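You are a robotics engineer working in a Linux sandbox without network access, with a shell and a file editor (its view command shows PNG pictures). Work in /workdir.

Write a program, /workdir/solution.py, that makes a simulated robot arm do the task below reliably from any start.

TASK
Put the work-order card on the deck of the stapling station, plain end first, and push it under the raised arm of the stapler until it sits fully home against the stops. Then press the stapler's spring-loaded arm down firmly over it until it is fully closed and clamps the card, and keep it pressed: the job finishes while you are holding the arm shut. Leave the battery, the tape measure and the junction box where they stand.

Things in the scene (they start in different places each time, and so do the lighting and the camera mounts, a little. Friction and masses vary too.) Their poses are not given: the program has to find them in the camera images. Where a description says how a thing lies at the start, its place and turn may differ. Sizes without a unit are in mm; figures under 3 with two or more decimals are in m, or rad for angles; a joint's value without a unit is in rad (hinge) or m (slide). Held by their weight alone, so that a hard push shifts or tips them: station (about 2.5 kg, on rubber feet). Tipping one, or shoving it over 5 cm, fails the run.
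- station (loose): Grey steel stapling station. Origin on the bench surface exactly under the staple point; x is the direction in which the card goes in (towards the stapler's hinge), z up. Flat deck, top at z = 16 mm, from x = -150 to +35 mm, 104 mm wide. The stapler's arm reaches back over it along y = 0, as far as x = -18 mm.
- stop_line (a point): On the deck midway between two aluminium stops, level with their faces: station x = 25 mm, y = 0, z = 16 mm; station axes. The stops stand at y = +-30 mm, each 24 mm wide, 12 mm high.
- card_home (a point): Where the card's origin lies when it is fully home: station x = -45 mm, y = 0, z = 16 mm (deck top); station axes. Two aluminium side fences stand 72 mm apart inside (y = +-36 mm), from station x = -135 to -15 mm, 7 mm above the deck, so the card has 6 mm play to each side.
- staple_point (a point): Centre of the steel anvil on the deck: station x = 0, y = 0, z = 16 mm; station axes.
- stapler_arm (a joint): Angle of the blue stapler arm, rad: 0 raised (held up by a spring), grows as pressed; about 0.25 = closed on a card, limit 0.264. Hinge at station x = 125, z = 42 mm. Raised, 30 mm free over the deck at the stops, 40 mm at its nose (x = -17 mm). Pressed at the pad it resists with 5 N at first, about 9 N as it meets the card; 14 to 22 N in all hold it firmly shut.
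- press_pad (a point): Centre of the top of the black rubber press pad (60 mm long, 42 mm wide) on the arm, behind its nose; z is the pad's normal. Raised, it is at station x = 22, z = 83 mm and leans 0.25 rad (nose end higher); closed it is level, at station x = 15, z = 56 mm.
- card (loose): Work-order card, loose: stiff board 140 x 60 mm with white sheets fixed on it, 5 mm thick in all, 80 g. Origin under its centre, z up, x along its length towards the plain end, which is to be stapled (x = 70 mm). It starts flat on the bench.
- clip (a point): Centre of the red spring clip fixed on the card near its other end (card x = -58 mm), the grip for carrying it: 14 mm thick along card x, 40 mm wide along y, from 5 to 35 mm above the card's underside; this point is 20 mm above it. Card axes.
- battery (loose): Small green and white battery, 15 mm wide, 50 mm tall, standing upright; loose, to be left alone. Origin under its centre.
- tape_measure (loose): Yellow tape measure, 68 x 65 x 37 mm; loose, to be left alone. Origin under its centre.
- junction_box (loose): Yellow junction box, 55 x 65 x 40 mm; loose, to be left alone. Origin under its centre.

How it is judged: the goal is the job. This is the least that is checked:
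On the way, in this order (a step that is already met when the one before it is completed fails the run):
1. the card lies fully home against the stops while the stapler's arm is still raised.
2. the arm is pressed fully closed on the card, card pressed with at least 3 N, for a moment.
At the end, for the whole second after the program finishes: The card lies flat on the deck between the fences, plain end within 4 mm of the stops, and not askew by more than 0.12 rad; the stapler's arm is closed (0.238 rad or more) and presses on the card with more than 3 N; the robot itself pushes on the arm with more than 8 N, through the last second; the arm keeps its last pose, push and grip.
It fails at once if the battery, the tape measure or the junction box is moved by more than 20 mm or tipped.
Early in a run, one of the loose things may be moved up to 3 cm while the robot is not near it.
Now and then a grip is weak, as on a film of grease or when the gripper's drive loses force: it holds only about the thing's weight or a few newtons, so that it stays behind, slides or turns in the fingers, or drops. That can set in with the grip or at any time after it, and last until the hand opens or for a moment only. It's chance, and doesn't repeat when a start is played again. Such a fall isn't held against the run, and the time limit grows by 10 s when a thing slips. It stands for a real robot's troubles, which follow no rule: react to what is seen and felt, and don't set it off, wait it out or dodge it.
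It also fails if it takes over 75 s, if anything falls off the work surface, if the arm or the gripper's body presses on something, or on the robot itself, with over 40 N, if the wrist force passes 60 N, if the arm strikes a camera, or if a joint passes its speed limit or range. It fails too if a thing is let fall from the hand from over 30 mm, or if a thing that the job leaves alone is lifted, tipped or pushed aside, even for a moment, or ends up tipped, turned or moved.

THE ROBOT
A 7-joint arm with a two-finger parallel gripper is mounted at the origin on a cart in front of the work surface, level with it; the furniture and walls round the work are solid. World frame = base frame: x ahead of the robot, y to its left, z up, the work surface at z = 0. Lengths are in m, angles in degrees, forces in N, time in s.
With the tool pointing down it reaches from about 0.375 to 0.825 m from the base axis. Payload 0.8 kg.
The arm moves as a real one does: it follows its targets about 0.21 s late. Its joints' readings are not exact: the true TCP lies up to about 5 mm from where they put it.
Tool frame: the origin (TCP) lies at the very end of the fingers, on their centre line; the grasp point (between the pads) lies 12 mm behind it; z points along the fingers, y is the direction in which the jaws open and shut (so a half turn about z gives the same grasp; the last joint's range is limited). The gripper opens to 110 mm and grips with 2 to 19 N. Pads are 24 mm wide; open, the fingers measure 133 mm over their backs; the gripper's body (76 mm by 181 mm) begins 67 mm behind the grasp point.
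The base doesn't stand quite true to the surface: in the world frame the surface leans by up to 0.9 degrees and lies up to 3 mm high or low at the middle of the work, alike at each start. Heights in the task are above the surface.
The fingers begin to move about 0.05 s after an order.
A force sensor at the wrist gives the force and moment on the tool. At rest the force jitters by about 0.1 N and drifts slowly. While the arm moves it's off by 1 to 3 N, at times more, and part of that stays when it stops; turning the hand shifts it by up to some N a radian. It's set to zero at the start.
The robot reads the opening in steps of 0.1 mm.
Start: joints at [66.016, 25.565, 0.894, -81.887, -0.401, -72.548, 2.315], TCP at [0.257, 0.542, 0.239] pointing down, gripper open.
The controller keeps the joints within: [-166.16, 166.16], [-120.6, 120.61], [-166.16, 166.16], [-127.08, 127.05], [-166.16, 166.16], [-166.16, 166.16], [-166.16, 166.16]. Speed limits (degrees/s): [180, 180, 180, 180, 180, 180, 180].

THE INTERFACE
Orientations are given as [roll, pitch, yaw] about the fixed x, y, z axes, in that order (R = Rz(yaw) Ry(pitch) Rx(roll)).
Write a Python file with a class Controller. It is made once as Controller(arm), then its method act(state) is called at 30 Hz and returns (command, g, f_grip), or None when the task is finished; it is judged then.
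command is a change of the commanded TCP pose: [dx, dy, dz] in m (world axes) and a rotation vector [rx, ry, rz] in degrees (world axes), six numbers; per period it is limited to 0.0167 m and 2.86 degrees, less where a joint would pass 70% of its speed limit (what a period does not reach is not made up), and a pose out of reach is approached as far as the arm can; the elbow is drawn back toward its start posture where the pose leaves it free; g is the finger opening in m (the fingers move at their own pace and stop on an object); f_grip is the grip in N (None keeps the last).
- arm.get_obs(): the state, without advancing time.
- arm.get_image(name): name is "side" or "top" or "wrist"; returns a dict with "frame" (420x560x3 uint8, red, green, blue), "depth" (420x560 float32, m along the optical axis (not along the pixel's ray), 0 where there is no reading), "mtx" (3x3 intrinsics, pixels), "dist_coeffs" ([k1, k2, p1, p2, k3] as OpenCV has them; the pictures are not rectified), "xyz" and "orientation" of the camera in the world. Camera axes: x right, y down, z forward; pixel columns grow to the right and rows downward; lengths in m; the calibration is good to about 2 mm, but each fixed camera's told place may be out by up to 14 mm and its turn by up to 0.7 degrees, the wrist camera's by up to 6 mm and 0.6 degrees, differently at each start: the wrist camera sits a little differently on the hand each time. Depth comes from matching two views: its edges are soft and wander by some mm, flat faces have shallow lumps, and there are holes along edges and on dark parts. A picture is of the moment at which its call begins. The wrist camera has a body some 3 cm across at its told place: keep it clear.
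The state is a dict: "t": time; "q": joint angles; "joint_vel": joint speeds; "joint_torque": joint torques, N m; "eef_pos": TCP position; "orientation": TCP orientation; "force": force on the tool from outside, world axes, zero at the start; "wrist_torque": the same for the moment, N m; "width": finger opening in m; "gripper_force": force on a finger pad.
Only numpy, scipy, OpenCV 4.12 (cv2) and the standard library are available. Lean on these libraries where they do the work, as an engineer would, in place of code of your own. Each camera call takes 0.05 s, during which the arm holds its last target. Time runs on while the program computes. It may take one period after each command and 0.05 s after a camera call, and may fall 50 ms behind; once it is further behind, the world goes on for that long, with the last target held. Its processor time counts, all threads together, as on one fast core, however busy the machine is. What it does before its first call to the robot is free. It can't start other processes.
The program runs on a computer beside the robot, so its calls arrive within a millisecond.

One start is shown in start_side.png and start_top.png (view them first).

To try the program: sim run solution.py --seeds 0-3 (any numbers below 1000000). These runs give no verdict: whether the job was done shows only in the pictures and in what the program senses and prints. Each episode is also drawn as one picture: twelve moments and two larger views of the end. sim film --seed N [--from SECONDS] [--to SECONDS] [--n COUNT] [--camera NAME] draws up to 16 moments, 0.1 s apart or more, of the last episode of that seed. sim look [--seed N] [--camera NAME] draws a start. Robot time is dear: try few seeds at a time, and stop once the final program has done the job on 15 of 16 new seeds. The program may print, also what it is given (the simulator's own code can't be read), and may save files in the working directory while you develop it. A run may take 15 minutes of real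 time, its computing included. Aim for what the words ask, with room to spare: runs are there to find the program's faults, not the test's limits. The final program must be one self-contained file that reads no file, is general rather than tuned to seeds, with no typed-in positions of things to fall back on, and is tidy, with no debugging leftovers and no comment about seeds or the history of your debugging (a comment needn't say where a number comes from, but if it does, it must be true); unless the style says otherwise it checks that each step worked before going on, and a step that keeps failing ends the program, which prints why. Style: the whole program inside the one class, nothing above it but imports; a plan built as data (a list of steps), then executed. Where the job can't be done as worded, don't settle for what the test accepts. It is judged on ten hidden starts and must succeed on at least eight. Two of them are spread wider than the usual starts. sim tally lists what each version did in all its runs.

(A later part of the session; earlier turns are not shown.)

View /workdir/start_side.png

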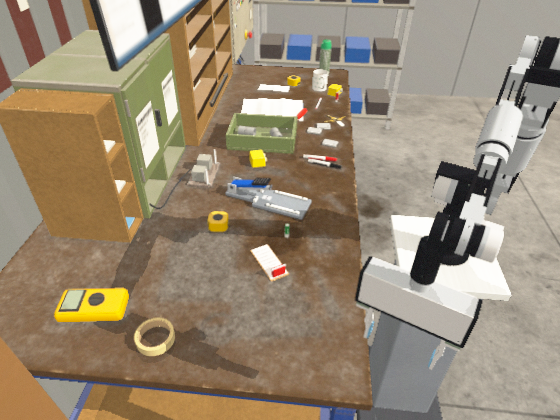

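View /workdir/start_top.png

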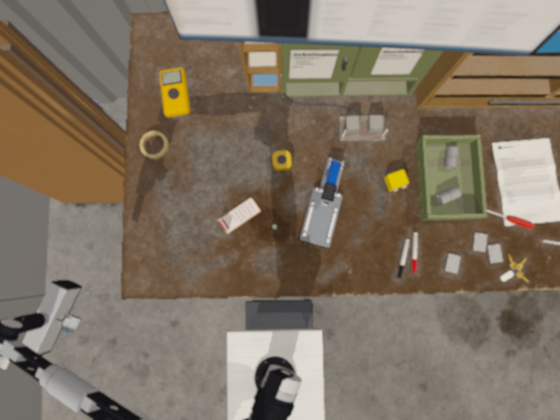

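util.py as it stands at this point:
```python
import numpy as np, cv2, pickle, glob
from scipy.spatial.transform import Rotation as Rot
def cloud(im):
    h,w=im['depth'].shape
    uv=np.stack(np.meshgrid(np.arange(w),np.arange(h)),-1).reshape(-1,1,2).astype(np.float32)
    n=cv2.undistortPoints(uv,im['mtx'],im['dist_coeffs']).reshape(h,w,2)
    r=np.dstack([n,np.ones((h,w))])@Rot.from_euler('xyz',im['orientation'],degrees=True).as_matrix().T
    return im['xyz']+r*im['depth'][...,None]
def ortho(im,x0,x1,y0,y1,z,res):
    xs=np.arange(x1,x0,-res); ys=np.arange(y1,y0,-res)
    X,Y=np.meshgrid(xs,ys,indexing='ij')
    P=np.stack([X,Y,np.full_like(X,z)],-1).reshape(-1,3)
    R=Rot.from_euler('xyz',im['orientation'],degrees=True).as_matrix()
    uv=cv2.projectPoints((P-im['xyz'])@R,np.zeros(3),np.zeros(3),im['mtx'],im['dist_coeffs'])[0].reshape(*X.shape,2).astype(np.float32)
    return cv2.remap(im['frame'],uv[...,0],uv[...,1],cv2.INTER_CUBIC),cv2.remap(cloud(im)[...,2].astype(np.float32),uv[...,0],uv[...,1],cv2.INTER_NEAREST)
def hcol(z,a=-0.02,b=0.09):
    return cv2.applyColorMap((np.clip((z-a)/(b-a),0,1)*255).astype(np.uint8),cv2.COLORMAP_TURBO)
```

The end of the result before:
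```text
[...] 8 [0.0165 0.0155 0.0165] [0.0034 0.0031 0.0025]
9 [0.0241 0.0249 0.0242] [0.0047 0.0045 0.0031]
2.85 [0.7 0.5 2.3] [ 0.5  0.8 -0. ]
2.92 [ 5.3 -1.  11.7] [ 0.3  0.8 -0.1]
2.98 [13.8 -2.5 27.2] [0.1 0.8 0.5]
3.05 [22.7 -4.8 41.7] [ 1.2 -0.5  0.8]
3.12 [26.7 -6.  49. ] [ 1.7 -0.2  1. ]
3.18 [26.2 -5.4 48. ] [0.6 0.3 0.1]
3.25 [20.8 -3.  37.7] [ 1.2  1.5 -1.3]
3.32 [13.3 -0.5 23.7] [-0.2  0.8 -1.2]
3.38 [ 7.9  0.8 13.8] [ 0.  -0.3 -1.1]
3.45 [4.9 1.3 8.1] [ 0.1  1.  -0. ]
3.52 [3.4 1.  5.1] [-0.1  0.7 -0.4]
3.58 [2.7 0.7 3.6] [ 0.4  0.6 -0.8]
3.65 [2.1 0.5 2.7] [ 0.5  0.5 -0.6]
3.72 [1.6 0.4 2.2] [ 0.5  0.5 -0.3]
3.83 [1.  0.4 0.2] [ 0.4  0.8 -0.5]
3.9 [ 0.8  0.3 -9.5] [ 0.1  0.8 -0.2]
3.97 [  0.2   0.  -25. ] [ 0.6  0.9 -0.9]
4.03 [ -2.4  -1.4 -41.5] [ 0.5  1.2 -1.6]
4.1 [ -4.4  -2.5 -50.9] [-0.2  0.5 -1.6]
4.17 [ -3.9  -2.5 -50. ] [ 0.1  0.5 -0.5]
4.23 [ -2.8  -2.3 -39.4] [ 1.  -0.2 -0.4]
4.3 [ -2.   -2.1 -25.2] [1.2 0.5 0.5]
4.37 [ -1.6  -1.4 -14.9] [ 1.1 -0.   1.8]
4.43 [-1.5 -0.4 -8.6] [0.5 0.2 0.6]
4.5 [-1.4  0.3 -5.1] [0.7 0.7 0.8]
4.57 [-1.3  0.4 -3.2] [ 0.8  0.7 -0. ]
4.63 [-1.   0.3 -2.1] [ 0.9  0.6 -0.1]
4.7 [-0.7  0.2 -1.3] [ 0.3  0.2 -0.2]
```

```bash
cd /workdir; cat > t2.py <<'E'
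from util import *
from scipy.optimize import least_squares
from scipy.special import expit
from scipy.stats import binned_statistic_2d as b2
import time
ims,log=pickle.load(open('data/w1.pkl','rb'))
ST=np.array([[-57.5,0,92.5,52,z] for z in (6,11,16)]+[[-75,s*41,60,5,23] for s in(1,-1)]+[[29,s*30,4,12,z] for s in(1,-1) for z in (22,28)])/1000
def rend(o,r,sl,bg,blur):
    d=bg
    for cx,cy,hx,hy,z in sl:
        t=(z-o[2])/r[:,2]
        a=expit(np.minimum(hx-abs(o[0]+t*r[:,0]-cx),hy-abs(o[1]+t*r[:,1]-cy))/blur)
        d=d+a*np.minimum(t-d,0)
    return d
out=[]
for k in (2,3,6,7):
    im=ims[k]; P=cloud(im); ok=(im['depth']>0)
    R=lambda p:Rot.from_euler('z',p[2]).as_matrix()
    p=np.array([0.5,-0.1,np.radians(21),0])
    for blur in (0.006,0.002,0.0008):
        L=(P-[p[0],p[1],0])@R(p); m=ok&(L[...,0]>-0.17)&(L[...,0]<0.03)&(abs(L[...,1])<0.07)&(L[...,2]<0.032)
        Q=P[m][::7]; d=im['depth'][m][::7]; r=(Q-im['xyz'])/d[:,None]
        def f(p):
            o=(im['xyz']-[p[0],p[1],p[3]])@R(p); rr=r@R(p)
            return rend(o,rr,ST,-o[2]/rr[:,2],blur)-d
        t=time.time(); s=least_squares(f,p,loss='cauchy',f_scale=2*blur,x_scale=[1,1,15,1],ftol=1e-4); p=s.x
    print((p*[1000,1000,57.3,1000]).round(2),np.mean(abs(s.fun)<0.002),time.time()-t,len(d))
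    L=(P[ok]-[p[0],p[1],p[3]])@R(p)
    H=b2(L[:,1],L[:,0],L[:,2],'median',bins=[np.arange(-0.07,0.0701,0.001),np.arange(-0.17,0.1601,0.001)]).statistic
    out.append(cv2.resize(hcol(np.nan_to_num(H,nan=-1),-0.01,0.1),None,fx=2.5,fy=2.5,interpolation=0))
    if k==7:
        print('y prof',np.nanmedian(H[:,60:130],1).round(4)*1000)
        print('x prof',np.nanmedian(H[67:73],0).round(4)*1000)
        print('stop',np.nanmedian(H[36:44,185:215],0).round(4)*1000)
        print('rear',np.nanmedian(H[:,215:250],1).round(4)*1000)
cv2.imwrite('m.png',np.vstack([np.hstack(out[:2]),np.hstack(out[2:])]))
# kinematics
q=np.radians([s['q'] for s,_ in log])[::5];E=np.array([s['eef_pos'] for s,_ in log])[::5]
import itertools
def fk(a,q,sg):
    R=Rot.identity(len(q)); p=np.zeros((len(q),3))
    off=[(0,0,a[0]),(0,0,0),(a[4],0,a[1]),(a[5],0,0),(0,0,a[2]),(a[6],0,0),(0,0,a[3])]
    for i,ax in enumerate('zyzyzyz'):
        R=R*Rot.from_euler(ax,sg[i]*q[:,i]); p=p+R.apply(off[i])
    return p
sg=[1,1,1,-1,1,-1,1]
s=least_squares(lambda a:(fk(a,q,sg)-E).ravel(),[.3,.4,.4,.25,0,0,0]); print(s.x.round(4),abs(s.fun).max())
E
python3 t2.py 2>&1 | grep -v Warn
```

View /workdir/m.png

```text
  print('x prof',np.nanmedian(H[67:73],0).round(4)*1000)
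  print('rear',np.nanmedian(H[:,215:250],1).round(4)*1000)
[ 5.0374e+02 -1.1018e+02  2.0590e+01  3.0000e-02] 0.9110230547550432 0.024799823760986328 5552
[ 5.0304e+02 -1.1072e+02  2.0360e+01  1.8000e-01] 0.924223602484472 0.03615212440490723 8050
[ 5.0144e+02 -1.0425e+02  2.0650e+01  2.0000e-01] 0.9069950738916256 0.025415897369384766 5075
[ 507.9  -101.87   20.77    0.  ] 0.9005759321006366 0.0384671688079834 6598
y prof [-0.2 -0.2 -0.1 -0.2 -0.1 -0.2 -0.   0.  -0.2 -0.1 -0.1  0.  -0.2 -0.3
 -0.  -0.   1.8  4.6  9.1 13.6 15.3 16.  16.3 16.8 18.5 20.7 22.4 23.
 23.3 23.2 23.2 23.1 22.1 19.8 17.9 16.6 16.3 16.2 16.2 16.1 16.1 16.2
 16.1 16.  16.2 16.2 16.3 16.  16.4 16.1 16.4 16.2 16.1 16.3 16.1 16.3
 16.2 16.1 16.4 16.3 16.2 16.1 16.2 16.4 16.2 16.4 16.3 16.3 16.5 16.3
 16.4 16.3 16.4 16.5 16.5 16.4 16.8 16.4 16.6 16.6 16.4 16.6 16.7 16.4
 16.6 16.5 16.6 16.9 16.6 16.3 16.5 16.4 16.5 16.7 16.4 16.5 16.6 16.4
 16.3 16.5 16.5 16.3 16.6 16.5 17.  18.5 21.9 22.8 23.1 23.  23.4 23.2
 22.9 22.1 21.5 20.2 18.7 17.6 16.6 15.3 14.2 12.1 10.2  8.8  6.2  4.9
  2.7  1.5  0.4  0.   0.1 -0.   0.2  0.1  0.1  0.2  0.1  0.2  0.2  0. ]
x prof [-0.1 -0.2 -0.4 -0.2 -0.  -0.2 -0.4  0.2 -0.5 -0.5  0.3  0.1  0.1  0.9
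  1.   1.7  6.2  4.7  9.5 11.3 13.3 14.8 15.5 16.4 16.1 16.2 16.6 16.4
 16.  16.6 16.5 15.8 16.  16.8 16.1 16.  16.  16.2 16.3 16.5 16.5 15.5
 15.5 16.2 15.7 16.  16.  15.7 15.7 16.1 16.2 16.3 16.2 16.3 15.8 16.2
 16.5 16.  15.8 16.1 15.9 16.5 15.9 16.8 16.6 16.2 16.5 16.7 16.6 16.2
 16.  16.3 16.3 16.3 16.6 16.3 16.4 16.4 15.9 16.7 16.2 16.4 15.9 15.9
 16.3 16.  15.6 16.4 15.8 16.2 16.2 16.2 16.4 16.4 16.4 16.2 16.3 16.3
 16.4 16.2 16.7 16.6 16.7 16.6 16.9 16.3 16.4 16.3 16.2 16.8 16.7 16.3
 16.5 16.3 16.6 16.2 16.7 16.4 16.3 16.7 15.9 16.3 15.8 16.  16.5 16.2
 16.4 16.6 16.3 16.7 16.2 15.9 16.1 16.3 16.5 16.4 16.7 16.3 16.5 16.2
 15.8 16.4 15.3 15.9 16.  16.1 15.9 16.5 16.3 16.3 16.5 15.9 16.2 15.8
 63.4 56.8 63.9 29.1 69.9 69.9 69.6 69.2 86.1 74.  89.6 90.1 89.7 89.5
 89.6 89.8 89.1 89.3 88.9 88.2 87.8 87.2 87.  87.  86.6 86.3 86.2 86.
 85.6 85.7 85.6 85.  84.4 84.7 84.4 84.2 83.8 83.9 83.9 83.3 82.9 82.5
 82.2 82.2 81.8 81.4 81.3 81.4 80.9 80.3 79.9 79.6 79.5 79.  79.  78.5
 78.6 78.5 78.1 77.8 77.3 77.  77.1 76.8 76.5 74.8 74.3 72.9 71.4 70.8
 70.5 70.1 69.2 69.2 68.8 68.7 68.4 67.9 67.3 67.3 67.3 66.8 66.8 66.3
 66.3 65.8 65.9 65.7 65.3 65.4 65.1 64.9 64.2 64.5 63.6 63.6 63.2 63.1
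 62.8 62.6 62.2 62.1 61.4 61.6 61.1 60.7 60.4 60.4 60.2 59.7 59.4 59.3
 59.2 58.9 58.6 58.4 58.1 57.6 57.7 57.1 56.8 56.5 56.5 56.2 55.7 56.
 55.6 55.7 55.3 55.2 54.6 54.9 53.9 54.2 53.8 53.3 53.2 52.7 51.3  nan
  nan  nan  nan  nan  nan  nan  nan  nan  nan  nan  nan  nan  nan  nan
  nan  nan  nan  nan  nan  nan  nan  nan  nan  nan  nan  nan  nan  nan
  nan  nan  nan  nan  nan  nan  nan  nan]
stop [16.4 16.7 16.3 16.3 16.  16.1 16.3 16.5 22.1 27.6 28.7 29.1 28.8 28.9
 28.8 28.1 27.4 25.7 24.5 22.5 19.1 19.5 17.2 15.4 15.7 15.2 13.3 14.8
 11.7 11.7]
rear [ 0.2 -0.3  0.  -0.3 -0.1 -0.6 -0.2 -0.4 -0.3  0.  -0.2 -0.2  0.3 -0.
  0.  -0.1 -0.1 -0.1  0.  -0.3 -0.2 -0.1 -0.1 -0.1 -0.1 -0.1 -0.1 -0.2
 -0.1  0.  -0.1 -0.3  0.  -0.1 -0.5 -0.1 -0.   0.2  2.2  7.9 12.2 14.9
 16.3 16.3 16.3 16.2 16.2 16.2 16.  16.6 16.3 17.4 21.7 53.7 62.9 65.3
 66.2 67.1 67.5 67.1 67.6 67.9 67.5 67.4 67.3 67.4 67.6 67.7 67.3 67.9
 67.3 67.6 67.7 67.1 68.  67.2 67.4 67.5 67.3 66.9 65.9 65.7 63.7 62.2
 59.  58.1 62.4 52.6 47.9 47.9 40.  39.5 38.1 32.2 29.9 24.1 24.4 20.
 44.2 36.9  nan 36.7 12.4 25.8 29.  22.4 16.9 20.9 12.6 11.3  7.8  9.8
  3.7  2.8  1.8  0.9  0.2  0.4  0.1 -0.3 -0.1  0.2  0.1  0.  -0.3 -0.1
  0.1  0.2 -0.  -0.1  0.2  0.5  0.2  0.3  0.2  0.3  0.5  0.4  0.3  0.1]
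[-0.2228  0.4593  0.4151 -0.2361 -0.0394  0.0914 -0.0723] 0.029055161804166618
```

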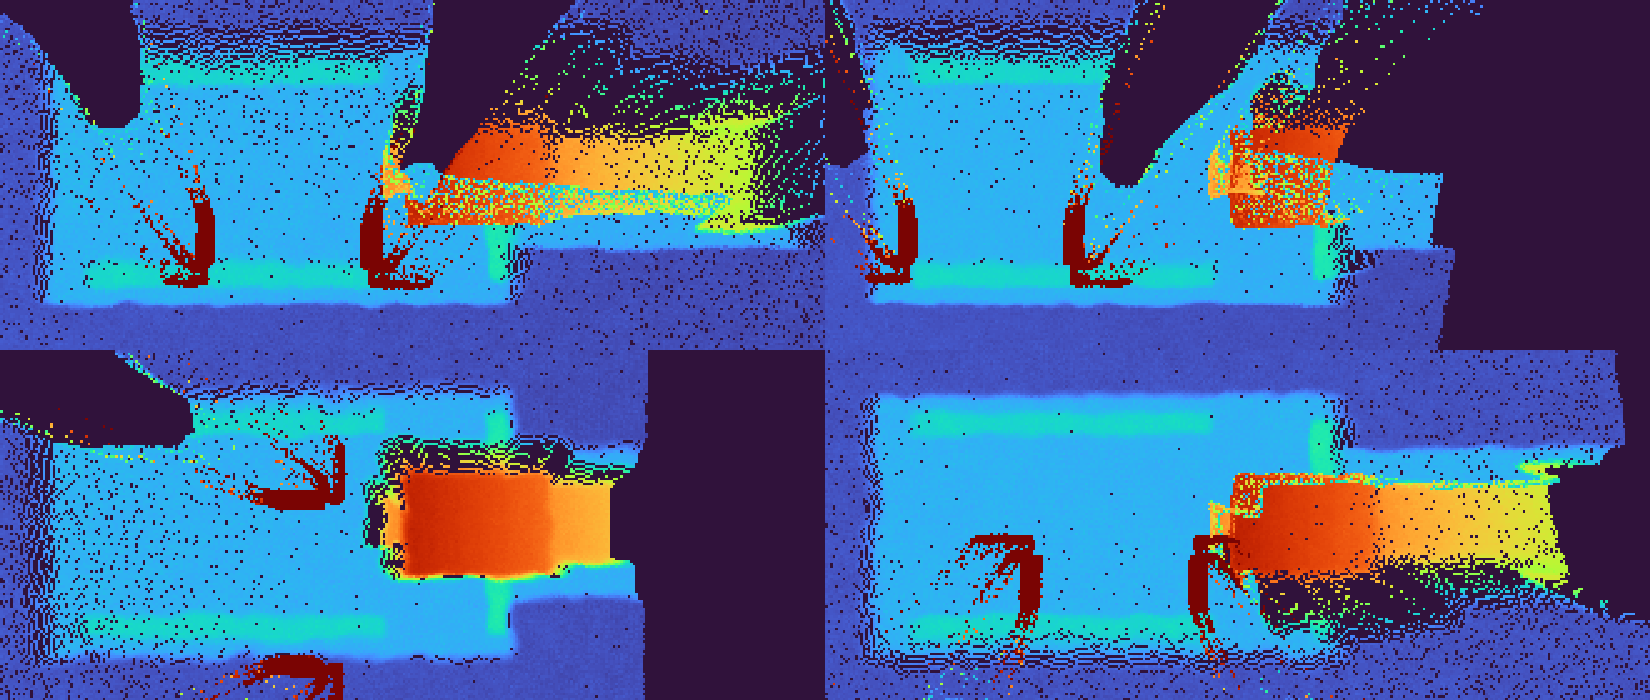

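```bash
cd /workdir; cat > solution.py <<'E'
from types import SimpleNamespace

import cv2
import numpy as np
from scipy import ndimage, optimize, special
from scipy.spatial.transform import RigidTransform, Rotation


class Controller:
    """Feeds the work-order card into the stapling station and holds the stapler shut.

    The top camera finds things roughly; the wrist camera fixes their poses by fitting depth
    models; the wrist force finds the stops and sets the press. Units: m, rad, N, s.
    """

    # The plan: (step, step to resume from when it fails). Each step checks its own result.
    PLAN = [
        ("calibrate_camera", "calibrate_camera"),
        ("survey_bench", "survey_bench"),
        ("locate_station", "locate_station"),
        ("free_hand", "free_hand"),
        ("locate_card", "locate_card"),
        ("grasp_clip", "free_hand"),
        ("lift_card", "free_hand"),
        ("carry_card", "free_hand"),
        ("line_up", "free_hand"),
        ("push_home", "free_hand"),
        ("release_card", "free_hand"),
        ("check_card_home", "locate_card"),
        ("press_stapler", "check_card_home"),
    ]
    MAX_FAILURES = 4

    # Depth models: stacks of rectangles (centre x, y, half size x, y, height, slope along x).
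    STATION_MODEL = np.array(
        [(-0.0575, 0, 0.0925, 0.052, z, 0) for z in (0.016, 0.011, 0.006)]  # deck
        + [(-0.075, y, 0.060, 0.005, 0.023, 0) for y in (-0.041, 0.041)]  # fences
        + [(0.029, y, 0.004, 0.012, 0.028, 0) for y in (-0.030, 0.030)]  # stops
        + [(0.090, 0, 0.060, 0.031, 0.016, 0),  # foot of the stapler
           (0.057, 0, 0.068, 0.019, 0.070, -0.255),  # raised arm
           (0.022, 0, 0.029, 0.021, 0.083, -0.255)])  # press pad
    CARD_MODEL = np.array(
        [(0, 0, 0.070, 0.030, 0.005, 0)]  # board
        + [(-0.058, 0, 0.007, 0.020, z, 0) for z in (0.012, 0.019, 0.026, 0.033)])  # clip

    # Station frame.
    DECK_Z, STOP_X = 0.016, 0.025
    BLUE_X = 0.088  # middle of the arm's uncovered blue part
    ARM_SPAN, ARM_HALF_WIDTH = (-0.018, 0.140), 0.025
    PAD_RAISED, PAD_CLOSED = np.array([0.022, 0, 0.083]), np.array([0.015, 0, 0.056])
    # Card frame.
    CLIP_X, TIP_X, CLIP_THICKNESS = -0.058, 0.070, 0.014
    GRIP_Z = 0.010  # height of the fingertips when they hold the clip
    OUTLINE = np.array([(x, y, 0) for x in np.linspace(-0.07, 0.07, 6) for y in (-0.03, 0, 0.03)])
    # Robot.
    PERIOD = 1 / 30
    REACH = (0.38, 0.80)
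    MAX_TWIST = np.radians(145)  # tool yaw relative to the direction from the base
    HAND_LENGTH = 0.28  # roughly, from the wrist joint to the fingertips
    FINGER_PAD_CENTRE, FINGER_PAD_THICKNESS = np.array([0, 0, -0.0175]), 0.0035
    WIDE_OPEN, CLIP_OPENING, GRIP_FORCE = 0.110, 0.038, 19.0
    # Heights above the bench: of the fingertips, then of the card's underside.
    VIEW_Z = 0.140
    ENTRY_Z, CARRY_Z, OVER_STAPLER_Z = 0.032, 0.068, 0.108
    # Forces.
    BUMP_FORCE, STOP_FORCE, PRESS_FORCE = 10.0, 3.0, 18.0
    # Obstacle map.
    MAP_CORNER, MAP_SHAPE, MAP_CELL = np.array([0.1, -0.8]), (180, 320), 0.005

    class Failure(Exception):
        """A step did not achieve what it was meant to."""

    def __init__(self, arm):
        self.arm = arm
        self.state = arm.get_obs()
        self.target = self.tool()  # the pose the arm has been commanded to
        self.opening = self.WIDE_OPEN
        self.camera_shift = np.zeros(3)  # correction of the wrist camera's place, tool frame
        self.pixel_rays = {}
        self.station = self.card = None  # latest poses in the world
        self.grip = None  # the tool's pose in the card's frame, as intended
        self.held = None  # the same as measured, while the card is in the hand
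        self.held_width = None
        self.obstacles = np.empty((0, 2))
        self.route = []  # tool poses of the current carry
        self.program = self.execute()

    def act(self, state):
        self.state = state
        return next(self.program, None)

    def execute(self):
        names = [name for name, _ in self.PLAN]
        failures = dict.fromkeys(names, 0)
        index = 0
        while index < len(self.PLAN):
            name, resume = self.PLAN[index]
            try:
                yield from getattr(self, name)()
                index += 1
            except self.Failure as reason:
                failures[name] += 1
                print(f"{self.state['t']:.1f} s: {name} failed: {reason}")
                if failures[name] >= self.MAX_FAILURES:
                    print(f"Giving up: {name} keeps failing.")
                    return
                index = names.index(resume)
        print(f"{self.state['t']:.1f} s: done, the stapler is held shut on the card.")

    def require(self, condition, reason):
        if not condition:
            raise self.Failure(reason)

    # ------------------------------------------------------------------ steps

    def calibrate_camera(self):
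        """Corrects the wrist camera's place from where it sees the two blue finger pads."""
        yield from self.wait(0.1)
        view = self.capture("wrist", np.zeros(3))
        blue = cv2.inRange(cv2.cvtColor(view.rgb, cv2.COLOR_RGB2HSV), (88, 35, 30), (110, 255, 255))
        pads = [blob for blob in self.blobs(blue, 800) if np.median(view.depth[blob]) < 0.2][:2]
        self.require(len(pads) == 2, "the finger pads are not visible")
        to_tool = view.tool.inv()
        rays = []
        for pad in pads:
            hull = cv2.moments(cv2.convexHull(cv2.findNonZero(pad.astype(np.uint8))))
            centre = (hull["m10"] / hull["m00"], hull["m01"] / hull["m00"])
            ray = to_tool.rotation.apply(cv2.getRectSubPix(view.rays, (1, 1), centre)[0, 0])
            rays.append(ray / ray[2])
        distance = (self.state["width"] + self.FINGER_PAD_THICKNESS) / abs(rays[0][1] - rays[1][1])
        seen = to_tool.apply(view.origin) + distance * np.mean(rays, axis=0)
        self.camera_shift = self.FINGER_PAD_CENTRE - seen
        self.require(np.linalg.norm(self.camera_shift) < 0.014, "the correction is implausible")

    def survey_bench(self):
        """Finds the station, the card and whatever else stands on the bench, from above."""
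        yield from self.wait(0.1)
        view = self.look("top")
        blue = cv2.inRange(cv2.cvtColor(view.rgb, cv2.COLOR_RGB2HSV), (98, 110, 60), (120, 255, 255))
        arms = self.blobs((blue > 0) & view.valid & (view.height > 0.03), 40)
        self.require(arms, "no blue stapler arm in sight")
        centre = np.median(view.points[arms[0]], axis=0)
        guesses = [self.seat(view.bench, centre, yaw) * self.pose(x=-self.BLUE_X)
                   for yaw in np.radians(np.arange(0, 360, 10))]
        self.station, match = self.fit(view, self.STATION_MODEL, guesses, [0, 1, 5])
        self.require(match > 0.5, "nothing matches the station's shape")
        self.card = self.spot_card(view)
        self.note_obstacles(view)
        self.choose_grip()

    def locate_station(self):
        rough = self.station
        view = yield from self.view_from_above(rough * self.pose(x=-0.045))
        self.measure_station(view)
        # The top camera's error at the station applies to all else that it saw.
        error = self.station.translation - rough.translation
        self.card = self.pose(*error) * self.card
        self.obstacles = self.obstacles + error[:2]
        self.note_obstacles(view)

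    def free_hand(self):
        """After a slip or a bump: sets the card down if it is still held, and lets go."""
        if self.opening >= self.CLIP_OPENING:
            return
        held, self.held, self.held_width = self.held or self.grip, None, None
        self.target = self.tool()
        if self.state["width"] > self.CLIP_THICKNESS / 2:
            yield from self.set_down(held)
        self.card = self.tool() * held.inv()
        yield from self.set_jaws(self.CLIP_OPENING)

    def locate_card(self):
        view = yield from self.view_from_above(self.card)
        self.measure_card(view)
        self.note_obstacles(view)
        self.choose_grip()

    def grasp_clip(self):
        self.opening = self.CLIP_OPENING
        grasp = self.card * self.grip
        yield from self.move(self.pose(z=0.09) * grasp)
        yield from self.move(grasp, speed=0.12, guarded=True)
        yield from self.settle()
        yield from self.set_jaws(0.0)
        width = self.state["width"]
        self.require(abs(width - self.CLIP_THICKNESS) < 0.003, f"jaws closed to {width:.4f} m")
        self.held, self.held_width = self.grip, width

    def lift_card(self):
        """Raises the card, drawing it out first if it lies under the stapler's arm."""
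        self.route = []
        level = self.seat(self.bench_plane(), self.card.translation, self.yaw(self.card))
        lifted = self.pose(z=self.ENTRY_Z) * level
        for back in np.arange(0, 0.15, 0.005):
            clear = lifted * self.pose(x=-back)
            if self.stapler_clearance(clear.apply(self.OUTLINE)).min() > 0.010:
                break
        if back > 0:
            yield from self.move(lifted * self.held, speed=0.08, guarded=True)
            yield from self.move(clear * self.held, speed=0.08, guarded=True)
        yield from self.move(self.pose(z=self.CARRY_Z - self.ENTRY_Z) * clear * self.held,
                             speed=0.12, guarded=True)
        yield from self.settle()
        self.measure_hold(self.look("wrist"))

    def carry_card(self):
        """Carries the card to the mouth of the station, round the things on the bench."""
        goal = self.feed_pose(-0.050, self.CARRY_Z)
        bend, clearance = self.plan_route(goal)
        if clearance < 0.008:
            rise = self.pose(z=self.OVER_STAPLER_Z - self.CARRY_Z)
            yield from self.move(rise * self.target)
            goal = rise * goal
        self.route = self.path(goal, 0.25, bend)
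        yield from self.follow(self.route, guarded=True)
        yield from self.settle()

    def line_up(self):
        """Measures card and station in one picture, then lowers the card between the fences."""
        view = self.look("wrist")
        self.measure_hold(view)
        self.measure_station(view)
        self.route = []
        for tip_x, height in ((-0.032, self.ENTRY_Z), (-0.010, self.DECK_Z + 0.010)):
            yield from self.move(self.feed_pose(tip_x, height), speed=0.10, guarded=True)
        yield from self.settle()
        self.measure_hold(self.look("wrist"))
        yield from self.move(self.feed_pose(0.005, self.DECK_Z + 0.002), speed=0.04, guarded=True)

    def push_home(self):
        """Slides the card forward until the stops are felt."""
        ahead = self.station.rotation.apply([1, 0, 0])
        start, end = self.target, self.feed_pose(self.STOP_X + 0.008, self.DECK_Z + 0.0015)
        steps = int(np.linalg.norm(end.translation - start.translation) / (0.008 * self.PERIOD))
        forces = []
        for pose in self.blend(start, end, np.linspace(0, 1, steps)):
            yield from self.command(pose)
            forces.append(-self.state["force"] @ ahead)
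            if len(forces) > 25 and np.mean(forces[-3:]) - np.median(forces[-30:]) > self.STOP_FORCE:
                break
        tip = (self.station.inv() * self.tool() * self.held.inv()).apply([self.TIP_X, 0, 0])
        self.require(tip[0] > self.STOP_X - 0.004, "the card jammed short of the stops")

    def release_card(self):
        self.held = self.held_width = None
        yield from self.move(self.pose(z=-0.001) * self.target * self.pose(), speed=0.02)
        self.card = self.tool() * self.grip.inv()
        yield from self.set_jaws(self.CLIP_OPENING)

    def check_card_home(self):
        view = yield from self.view_from_above(self.card, height=0.115)
        self.measure_station(view)
        self.measure_card(view)
        card = self.station.inv() * self.card
        x, y, z = card.translation - (self.STOP_X - self.TIP_X, 0, self.DECK_Z)
        askew = card.rotation.magnitude()
        self.require(abs(x) < 0.0025 and abs(y) < 0.007 and abs(z) < 0.002 and askew < 0.05,
                     f"the card is off by ({x:.4f}, {y:.4f}, {z:.4f}) m, {askew:.3f} rad")

    def press_stapler(self):
        """Follows the pad down with closed fingertips, then regulates the force."""
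        def on_pad(point):
            return self.station * self.pose(*point) * RigidTransform.from_rotation(self.grip.rotation)

        self.opening = 0.0
        up = self.station.rotation.apply([0, 0, 1])
        yield from self.move(on_pad(self.PAD_RAISED + (0, 0, 0.025)), speed=0.15)
        yield from self.move(on_pad(self.PAD_RAISED + (0, 0, 0.008)), speed=0.06)
        yield from self.settle()
        rest = yield from self.mean_force(0.2)
        yield from self.move(on_pad(self.PAD_RAISED), speed=0.04)
        yield from self.move(on_pad(self.PAD_CLOSED + (0, 0, 0.003)), speed=0.025)
        steady = 0
        for _ in range(int(8 / self.PERIOD)):
            shortfall = self.PRESS_FORCE - (self.state["force"] - rest) @ up
            steady = steady + 1 if abs(shortfall) < 0.8 else 0
            if steady * self.PERIOD > 0.6:
                break
            step = np.clip(0.0004 * shortfall, -0.004, 0.004) * self.PERIOD
            yield from self.command(self.pose(*(-step * up)) * self.target)
        gap = self.station.inv().apply(self.state["eef_pos"])[2] - self.PAD_CLOSED[2]
        self.require(abs(shortfall) < 2, f"the push is {shortfall:.1f} N short")
        self.require(abs(gap) < 0.004, f"the pad is {gap:.4f} m above its closed height")

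    # ------------------------------------------------------------------ handling

    def choose_grip(self):
        """Jaws across the clip's thickness, the way round that suits the last joint best."""
        def worst_twist(grip):
            at_station = self.station * self.pose(x=-0.1)
            return max(abs(self.coordinates(card * grip)[3]) for card in (self.card, at_station))

        self.grip = min((self.pose(self.CLIP_X, 0, self.GRIP_Z, roll=np.pi, yaw=yaw)
                         for yaw in (np.pi / 2, -np.pi / 2)), key=worst_twist)

    def feed_pose(self, tip_x, height):
        """Tool pose that holds the card's plain end at a place on the station's centre line.

        Where the clip would be too near the base to reach, the card is pitched nose down,
        which leans the wrist away from the base.
        """
        for pitch in np.radians(np.arange(0, 12, 0.25)):
            tip = self.station * self.pose(tip_x, 0, height, pitch=pitch)
            tool = tip * self.pose(x=-self.TIP_X) * self.held
            if np.hypot(*tool.apply([0, 0, -self.HAND_LENGTH])[:2]) > self.REACH[0] - 0.012:
                break
        return tool

    def set_down(self, held):
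        """Lowers the card on to the nearest free spot of its route until it is supported."""
        card = self.tool() * held.inv()
        over_station = np.all(np.abs(self.station.inv().apply(card.apply(self.OUTLINE))[:, :2]
                                     - (-0.0575, 0)) < (0.0925, 0.052), axis=1).any()
        height = self.DECK_Z + 0.007 if over_station else 0.001
        level = self.seat(self.bench_plane(), card.translation, self.yaw(card))
        try:
            yield from self.move(self.pose(z=height) * level * held, speed=0.06, guarded=True)
        except self.Failure:
            pass
        yield from self.settle()

    def view_from_above(self, subject, height=VIEW_Z):
        """Rises, brings the wrist camera over a pose and returns its view."""
        self.opening = max(self.opening, self.CLIP_OPENING)
        spot = self.seat(self.bench_plane(), subject.translation, self.yaw(subject))
        goal = spot * self.pose(z=height) * RigidTransform.from_rotation(self.grip.rotation)
        goal = self.coordinates(goal * self.pose(x=-0.025))
        goal[0] = np.clip(goal[0], *self.REACH)
        goal[3] = np.clip(goal[3], -self.MAX_TWIST, self.MAX_TWIST)
        rise = goal[2] - 0.01 - self.target.translation[2]
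        if rise > 0.01:
            yield from self.move(self.pose(z=rise) * self.target, speed=0.2)
        self.opening = self.WIDE_OPEN
        yield from self.move(self.poses(goal))
        yield from self.settle()
        return self.look("wrist")

    # ------------------------------------------------------------------ route planning

    def note_obstacles(self, view):
        """Remembers what stands up from the bench, apart from the station and the card."""
        raised = ndimage.binary_opening(view.valid & (view.height > 0.020), np.ones((2, 2)))
        points = view.points[raised & (view.height < 0.1)]
        for body, model in ((self.station, self.STATION_MODEL), (self.card, self.CARD_MODEL)):
            local = body.inv().apply(points)[:, None, :2]
            points = points[~(np.abs(local - model[:, :2]) < model[:, 2:4] + 0.015).all(2).any(1)]
        self.obstacles = np.vstack([self.obstacles, points[:, :2]])

    def obstacle_distance(self):
        """Returns a function giving the distance from points to the nearest obstacle."""
        cells = np.round((self.obstacles - self.MAP_CORNER) / self.MAP_CELL).astype(int)
        free = np.ones(self.MAP_SHAPE, bool)
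        free[tuple(cells[((cells >= 0) & (cells < self.MAP_SHAPE)).all(1)].T)] = False
        field = ndimage.distance_transform_edt(free) * self.MAP_CELL
        return lambda points: ndimage.map_coordinates(
            field, np.moveaxis((points[..., :2] - self.MAP_CORNER) / self.MAP_CELL, -1, 0),
            order=1, mode="nearest")

    def stapler_clearance(self, points):
        """Horizontal distance from points to the stapler's arm."""
        local = (points[..., :2] - self.station.translation[:2]) @ self.station.as_matrix()[:2, :2]
        along = local[..., 0] - np.clip(local[..., 0], *self.ARM_SPAN)
        return np.hypot(along, np.maximum(np.abs(local[..., 1]) - self.ARM_HALF_WIDTH, 0))

    def plan_route(self, goal):
        """Bends the way to the goal so that the card misses the stapler and, if it can, passes
        over nothing that it could knock over. Returns the bend and the least clearance."""
        start, end = self.coordinates(self.target), self.coordinates(goal)
        distance = self.obstacle_distance()
        outline = self.held.inv().apply(self.OUTLINE) @ [1, -1j, 0]
        weights = self.bezier(np.linspace(0, 1, 30))

        def sweep(bends):
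            inner = bends.T.reshape(-1, 2, 3)
            curve = (np.outer(weights[:, 0], start[[0, 1, 3]]) + weights[:, 1:3] @ inner
                     + np.outer(weights[:, 3], end[[0, 1, 3]]))
            radius, azimuth, twist = np.moveaxis(curve[..., None], 2, 0)
            swept = np.exp(1j * azimuth) * (radius + np.exp(1j * twist) * outline)
            return np.stack([swept.real, swept.imag], axis=-1)

        def cost(bends):
            swept = sweep(bends)
            travel = np.linalg.norm(np.gradient(swept, axis=1), axis=-1).mean(2)
            over = np.maximum(1 - distance(swept).min(2) / 0.05, 0) ** 2
            near = np.maximum(1 - self.stapler_clearance(swept).min(2) / 0.032, 0) ** 2
            return (travel * (1 + 15 * over + 300 * near)).sum(1)

        azimuths = min(start[1], end[1]) - 0.3, max(start[1], end[1]) + 0.3
        bounds = [self.REACH, azimuths, (-self.MAX_TWIST, self.MAX_TWIST)] * 2
        best = optimize.differential_evolution(cost, bounds, maxiter=40, popsize=10, polish=False,
                                               vectorized=True, updating="deferred", rng=0).x
        return best.reshape(2, 3), self.stapler_clearance(sweep(best)).min()

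    # ------------------------------------------------------------------ perception

    def capture(self, name, shift):
        """Takes a picture; returns it with its pixels' rays and points in the world."""
        tool = self.tool(self.arm.get_obs())
        image = self.arm.get_image(name)
        depth = image["depth"]
        if name not in self.pixel_rays:
            pixels = np.indices(depth.shape, np.float32)[::-1].reshape(2, -1).T.copy()
            flat = cv2.undistortPoints(pixels[:, None], image["mtx"], image["dist_coeffs"])
            self.pixel_rays[name] = cv2.convertPointsToHomogeneous(flat).reshape(*depth.shape, 3)
        turn = Rotation.from_euler("xyz", image["orientation"], degrees=True).as_matrix()
        rays = cv2.transform(self.pixel_rays[name], turn)
        origin = image["xyz"] + tool.rotation.apply(shift)
        return SimpleNamespace(rgb=image["frame"], depth=depth, focal=image["mtx"][0, 0], tool=tool,
                               origin=origin, rays=rays, points=origin + rays * depth[..., None])

    def look(self, name):
        """A capture with the bench plane, heights above it and the usable pixels marked."""
        wrist = name == "wrist"
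        view = self.capture(name, self.camera_shift * wrist)
        view.noise = 0.002 if wrist else 0.008
        view.valid = (view.depth > 0) & (view.points[..., 2] > -0.05)
        if wrist:
            along_fingers = (view.points - view.tool.translation) @ view.tool.rotation.apply([0, 0, 1])
            hand = (view.depth > 0) & (along_fingers < 0.001)
            view.valid &= cv2.dilate(hand.astype(np.uint8), np.ones((9, 9))) == 0
        else:
            radius = np.hypot(view.points[..., 0], view.points[..., 1])
            view.valid &= (radius > 0.28) & (radius < 0.92) & (view.points[..., 2] < 0.15)
        low = view.points[view.valid & (view.points[..., 2] < 0.045)][::20]
        self.require(len(low) > 100, "the bench is not in sight")
        view.bench = self.fit_plane(low, np.percentile(low[:, 2], 25), view.noise)
        view.height = view.points @ np.r_[-view.bench[:2], 1] - view.bench[2]
        if wrist:
            self.bench = view.bench
        return view

    def bench_plane(self):
        return getattr(self, "bench", np.zeros(3))

    def spot_card(self, view):
        """Finds the white card with its red clip in the top picture by template matching."""
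        scale = view.focal / np.median(view.depth[view.valid])
        half = int(0.095 * scale)
        pattern = np.full((200, 200, 3), np.median(view.rgb[view.valid], axis=0), np.uint8)
        pattern[71:129, 32:170] = 225
        pattern[80:120, 35:49] = (170, 70, 70)
        pattern = cv2.resize(pattern, (2 * half + 1,) * 2, interpolation=cv2.INTER_AREA)
        allowed = (view.valid & (view.height < 0.02))[half:-half, half:-half].astype(np.uint8)
        matches = []
        for angle in range(0, 360, 10):
            turn = cv2.getRotationMatrix2D((half, half), angle, 0.2 * scale / len(pattern))
            template = cv2.warpAffine(pattern, turn, pattern.shape[:2], borderMode=cv2.BORDER_REPLICATE)
            scores = cv2.matchTemplate(view.rgb, template, cv2.TM_CCOEFF_NORMED)
            _, score, _, corner = cv2.minMaxLoc(scores, allowed)
            matches.append((score, angle, corner))
        score, angle, (column, row) = max(matches)
        self.require(score > 0.6, "no card in sight")
        row, column = row + half, column + half
        right = view.rays[row, column + 1] - view.rays[row, column]
        yaw = np.arctan2(right[1], right[0]) + np.radians(angle)
        return self.seat(view.bench, view.points[row, column], yaw)

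    def measure_station(self, view):
        seated = self.seat(view.bench, self.station.translation, self.yaw(self.station))
        shifts = np.linspace(-0.05, 0.05, 9)
        guesses = [seated * self.pose(x, y) for x in shifts for y in shifts]
        station, match = self.fit(view, self.STATION_MODEL, guesses, [0, 1, 5])
        self.require(match > 0.7, "the station is not where it was seen")
        self.station = station

    def measure_card(self, view):
        """Finds the card wherever it lies, flat or leaning, starting from its red clip."""
        red, green, blue = np.moveaxis(view.rgb.astype(np.float32), -1, 0)
        reddish = (red > 1.9 * np.maximum(green, blue)) & (red > 35) & (view.height > 0.015)
        ground = view.points[view.valid][::12]
        guesses = []
        for blob in self.blobs(cv2.dilate((reddish & view.valid).astype(np.uint8), np.ones((7, 7))), 150)[:3]:
            clip = np.median(view.points[blob & reddish & view.valid], axis=0)
            offsets = (ground - clip) @ [1, 1j, 0]
            for yaw in np.radians(np.arange(0, 360, 10)):
                local = offsets * np.exp(-1j * yaw)
                board = ground[(np.abs(local.real - 0.05) < 0.035) & (np.abs(local.imag) < 0.015)
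                               & (ground[:, 2] < clip[2] + 0.01)]
                if len(board) > 30:
                    plane = self.fit_plane(board, np.median(board[:, 2]), view.noise)
                    guesses.append(self.seat(plane, clip, yaw) * self.pose(-self.CLIP_X, 0, -0.005))
        self.require(guesses, "the red clip is not in sight")
        card, match = self.fit(view, self.CARD_MODEL, guesses, range(6), behind=self.station)
        self.require(match > 0.7, "nothing matches the card's shape")
        self.card = card

    def measure_hold(self, view):
        """Measures how the card sits in the fingers."""
        card, match = self.fit(view, self.CARD_MODEL, [view.tool * self.held.inv()], range(6),
                               behind=self.station)
        self.require(match > 0.7, "the card is not level in the hand")
        self.held = card.inv() * view.tool
        slip = self.grip.inv() * self.held
        self.require(np.linalg.norm(slip.translation) < 0.008 and slip.rotation.magnitude() < 0.09,
                     "the card has slipped in the fingers")

    def fit(self, view, model, guesses, free, behind=None):
        """Fits a model's pose to a depth picture, from the best of some guesses.

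        `free` lists the pose components to adjust; `behind` is the station's pose, if the station
        is part of the background. Returns the pose and the share of the model's surface that
        was found where it should be.
        """
        rays, depth = view.rays[view.valid].astype(float), view.depth[view.valid]

        def sample(pose, margin, count):
            to_body = pose.inv()
            origin, local = to_body.apply(view.origin), rays @ pose.rotation.as_matrix()
            hits = origin[:2] + local[:, :2] * ((model[0, 4] - origin[2]) / local[:, 2:])
            chosen = np.flatnonzero((np.abs(hits - model[0, :2]) < model[0, 2:4] + margin).all(1))
            self.require(len(chosen) > 200, "the subject is out of sight")
            chosen = np.random.default_rng(0).permutation(chosen)[:count]
            normal = np.r_[-view.bench[:2], 1]
            back = (view.bench[2] - view.origin @ normal) / (rays[chosen] @ normal)
            if behind is not None:
                back = self.render(self.STATION_MODEL, behind, view.origin, rays[chosen], back, 0.001)
            return rays[chosen], depth[chosen], back

        def misfit(pose, pixels, blur):
            directions, seen, back = pixels
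            return self.render(model, pose, view.origin, directions, back, blur) - seen

        def nudged(pose, values):
            change = np.zeros(6)
            change[list(free)] = values
            return pose * self.pose(*change)

        pixels = sample(guesses[0], 0.2, 4000)
        pose = min(guesses, key=lambda guess: np.log1p((misfit(guess, pixels, 0.003) / view.noise) ** 2).sum())
        for blur, margin in ((0.003, 0.030), (0.001, 0.012)):
            pixels = sample(pose, margin, 4000)
            result = optimize.least_squares(
                lambda values: misfit(nudged(pose, values), pixels, blur), np.zeros(len(free)),
                loss="cauchy", f_scale=view.noise + blur, max_nfev=25, ftol=1e-4,
                x_scale=np.array([0.01, 0.01, 0.01, 0.2, 0.2, 0.2])[list(free)])
            pose = nudged(pose, result.x)
        _, seen, back = pixels
        exposed = (back - (seen + result.fun) > 0.003) & (result.fun < 0.02)
        return pose, np.sum(np.abs(result.fun[exposed]) < view.noise) / max(exposed.sum(), 300)

    @staticmethod
    def render(model, pose, origin, rays, depth, blur):
        """Lays a model with softened edges over a background depth, along the given rays."""
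        ox, oy, oz = pose.inv().apply(origin)
        rx, ry, rz = pose.rotation.as_matrix().T @ rays.T
        for x, y, half_x, half_y, z, slope in model[np.argsort(model[:, 4])]:
            hit = (z + slope * (ox - x) - oz) / (rz - slope * rx)
            inside = np.minimum(half_x - np.abs(ox + hit * rx - x), half_y - np.abs(oy + hit * ry - y))
            depth = depth + special.expit(inside / blur) * np.minimum(hit - depth, 0)
        return depth

    @staticmethod
    def fit_plane(points, level, noise):
        """Robust plane z = ax + by + c through the points near a given level."""
        design = np.c_[points[:, :2], np.ones(len(points))]
        plane = np.array([0, 0, level])
        for band in (3, 2, 1.5, 1):
            near = np.abs(design @ plane - points[:, 2]) < band * noise
            if near.sum() > 10:
                plane = np.linalg.lstsq(design[near], points[near, 2], rcond=None)[0]
        return plane

    @staticmethod
    def blobs(mask, min_area):
        """Masks of the connected regions of at least a given area, largest first."""
        _, labels, stats, _ = cv2.connectedComponentsWithStats((mask > 0).astype(np.uint8))
        areas = stats[:, cv2.CC_STAT_AREA]
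        return [labels == k for k in np.argsort(-areas) if k > 0 and areas[k] >= min_area]

    # ------------------------------------------------------------------ motion

    def command(self, pose):
        """Sends one period's command, then checks that a held card is still in the jaws."""
        shift = pose.translation - self.target.translation
        turn = (pose.rotation * self.target.rotation.inv()).as_rotvec(degrees=True)
        self.target = pose
        yield np.r_[shift, turn], self.opening, self.GRIP_FORCE
        if self.held_width is not None:
            self.require(abs(self.state["width"] - self.held_width) < 0.002, "the grip has slipped")

    def wait(self, duration):
        for _ in range(round(duration / self.PERIOD)):
            yield from self.command(self.target)

    def mean_force(self, duration):
        forces = []
        for _ in range(round(duration / self.PERIOD)):
            yield from self.command(self.target)
            forces.append(self.state["force"])
        return np.mean(forces, axis=0)

    def settle(self):
        """Lets the arm catch up with its target, and makes up for commands that it cut short."""
        yield from self.wait(0.45)
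        error = self.tool().inv() * self.target
        if np.linalg.norm(error.translation) > 0.005 or error.rotation.magnitude() > 0.015:
            goal, self.target = self.target, self.tool()
            yield from self.move(goal, speed=0.05, guarded=True)
            yield from self.wait(0.45)

    def set_jaws(self, opening):
        """Opens or closes the jaws and waits until they have stopped."""
        self.opening = opening
        yield from self.wait(0.15)
        for _ in range(20):
            before = self.state["width"]
            yield from self.wait(0.1)
            if abs(self.state["width"] - before) < 0.0003:
                break

    def move(self, goal, speed=0.4, guarded=False):
        yield from self.follow(self.path(goal, speed), guarded)

    def follow(self, path, guarded):
        """Runs along a path; if guarded, stops at a sudden rise in force."""
        forces = []
        for pose in path:
            forces.append(self.state["force"])
            yield from self.command(pose)
            if guarded and np.linalg.norm(self.state["force"] - np.median(forces[-30:], axis=0)) > self.BUMP_FORCE:
                raise self.Failure("the hand bumped into something")

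    def path(self, goal, speed, bend=None):
        """Tool poses, one per period, that ease from the target to a goal within a top speed."""
        fractions = np.linspace(0, 1, 60)
        samples = self.blend(self.target, goal, fractions, bend)
        shifts = np.linalg.norm(np.diff(samples.translation, axis=0), axis=1)
        turns = (samples.rotation[1:] * samples.rotation[:-1].inv()).magnitude()
        times = np.r_[0, np.cumsum(np.maximum(shifts / speed, turns / 1.3) + 1e-6)]
        phase = np.linspace(0, 1, int(max(1.5 * times[-1], 0.35) / self.PERIOD) + 1)[1:]
        eased = np.interp((3 - 2 * phase) * phase ** 2 * times[-1], times, fractions)
        return self.blend(self.target, goal, eased, bend)

    def blend(self, start, end, fractions, bend=None):
        """Poses on a Bezier curve in base-centred coordinates; `bend` sets its inner points."""
        controls = np.linspace(self.coordinates(start), self.coordinates(end), 4)
        if bend is not None:
            controls[1:3, [0, 1, 3]] = bend
        return self.poses(self.bezier(fractions) @ controls)

    # ------------------------------------------------------------------ geometry

    def tool(self, state=None):
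        state = state or self.state
        return self.pose(*state["eef_pos"], *np.radians(state["orientation"]))

    @staticmethod
    def pose(x=0.0, y=0.0, z=0.0, roll=0.0, pitch=0.0, yaw=0.0):
        return RigidTransform.from_components([x, y, z], Rotation.from_euler("xyz", [roll, pitch, yaw]))

    @staticmethod
    def yaw(pose):
        return pose.rotation.as_euler("xyz")[2]

    def seat(self, plane, point, yaw):
        """The pose that stands on a plane, above or below a point, with a given heading."""
        tilt = self.pose(*point[:2], plane @ [*point[:2], 1], roll=plane[1], pitch=-plane[0])
        return tilt * self.pose(yaw=yaw)

    @staticmethod
    def coordinates(tool):
        """Radius, azimuth, height, twist (yaw less azimuth), roll and pitch of a tool pose."""
        x, y, z = tool.translation
        azimuth = np.arctan2(y, x)
        roll, pitch, twist = (Rotation.from_euler("z", -azimuth) * tool.rotation).as_euler("xyz")
        return np.array([np.hypot(x, y), azimuth, z, twist, roll % (2 * np.pi), pitch])

    @staticmethod
    def poses(coordinates):
        """The inverse of `coordinates`, for one row or many."""
        radius, azimuth, z, twist, roll, pitch = coordinates.T
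        return RigidTransform.from_components(
            np.stack([radius * np.cos(azimuth), radius * np.sin(azimuth), z], axis=-1),
            Rotation.from_euler("xyz", np.stack([roll, pitch, twist + azimuth], axis=-1)))

    @staticmethod
    def bezier(fractions):
        """Weights of a cubic Bezier curve's four control points."""
        u, k = fractions[:, None], np.arange(4)
        return special.comb(3, k) * u ** k * (1 - u) ** (3 - k)
E
cat > off.py <<'E'
from util import *
import time
from solution import Controller as C
class Arm:
    def get_obs(s): return s.st
    def get_image(s,n): return s.im[n]
def show(T): return np.r_[T.translation*1000,T.rotation.as_euler('xyz',degrees=True)].round(1)
of=C.fit
def fit(s,*a,**k):
    t=time.process_time(); r=of(s,*a,**k); print('   fit',show(r[0]),round(r[1],2),'t',round(time.process_time()-t,2)); return r
C.fit=fit
if __name__=='__main__':
  for f in sorted(glob.glob('data/p_*'))[::-1]:
    d=pickle.load(open(f,'rb')); a=Arm(); a.st=d['st']; a.im=d; c=C(a)
    list(c.calibrate_camera()); t=time.process_time(); list(c.survey_bench()); print(c.camera_shift,show(c.station),show(c.card),len(c.obstacles),time.process_time()-t)
  ims,log=pickle.load(open('data/w1.pkl','rb'))
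  for k in (2,3,4,6,7,0,1):
    a.st=ims[k]['st']; a.im={'wrist':ims[k]}; t=time.process_time(); v=c.look('wrist'); print('look',time.process_time()-t)
    (c.measure_card if k<2 else c.measure_station)(v); print(time.process_time()-t)
  c.choose_grip(); c.held=c.grip; c.target=c.pose(z=.068)*c.card*c.grip; t=time.process_time(); print(c.plan_route(c.feed_pose(-.05,.068)),time.process_time()-t)
E
OMP_NUM_THREADS=1 python3 off.py
```

```text
   fit [ 5.866e+02  1.026e+02  5.000e+00 -1.000e-01  7.000e-01 -2.340e+01] 0.87 t 0.08
[ 0.0037802  -0.00230583  0.0010297 ] [ 5.866e+02  1.026e+02  5.000e+00 -1.000e-01  7.000e-01 -2.340e+01] [ 5.966e+02 -5.820e+01  4.500e+00  6.000e-01  3.000e-01  4.980e+01] 2501 1.031470883
   fit [ 4.92e+02 -8.30e+01 -1.52e+01  8.00e-01  4.00e-01  2.15e+01] 0.84 t 0.09
[0.00295933 0.00348959 0.00032256] [ 4.92e+02 -8.30e+01 -1.52e+01  8.00e-01  4.00e-01  2.15e+01] [ 6.395e+02  2.779e+02 -1.310e+01  3.000e-01  8.000e-01 -2.120e+01] 2771 1.0743742420000002
look 0.028336675999999894
   fit [ 5.059e+02 -1.059e+02 -8.000e-01 -0.000e+00  3.000e-01  2.080e+01] 0.86 t 0.22
0.27106654399999996
look 0.016156706999999937
   fit [ 5.052e+02 -1.066e+02 -7.000e-01 -0.000e+00  3.000e-01  2.050e+01] 0.88 t 0.15
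0.175613566
look 0.01243685800000005
   fit [ 5.050e+02 -1.064e+02 -6.000e-01 -1.000e-01  3.000e-01  2.070e+01] 0.9 t 0.16
0.1832172390000002
look 0.01745198299999995
   fit [ 5.056e+02 -1.065e+02 -6.000e-01  1.000e-01  3.000e-01  2.060e+01] 0.83 t 0.14
0.16673235400000008
look 0.012530214999999956
   fit [ 5.060e+02 -1.062e+02 -4.000e-01  1.000e-01  0.000e+00  2.050e+01] 0.83 t 0.14
0.158923959
look 0.015012884999999976
   fit [ 6.55e+02  2.55e+02 -1.90e+00  4.00e-01  3.00e-01 -1.81e+01] 0.84 t 0.15
0.24205549599999987
look 0.013651298999999728
   fit [ 6.547e+02  2.559e+02 -1.600e+00  4.000e-01  5.000e-01 -1.830e+01] 0.83 t 0.12
0.17524454099999964
(array([[ 0.49328994,  0.03007651, -0.28967038],
       [ 0.38130219,  0.70394788,  2.50625774]]), np.float64(0.03185889921039841)) 0.13998707799999988
```

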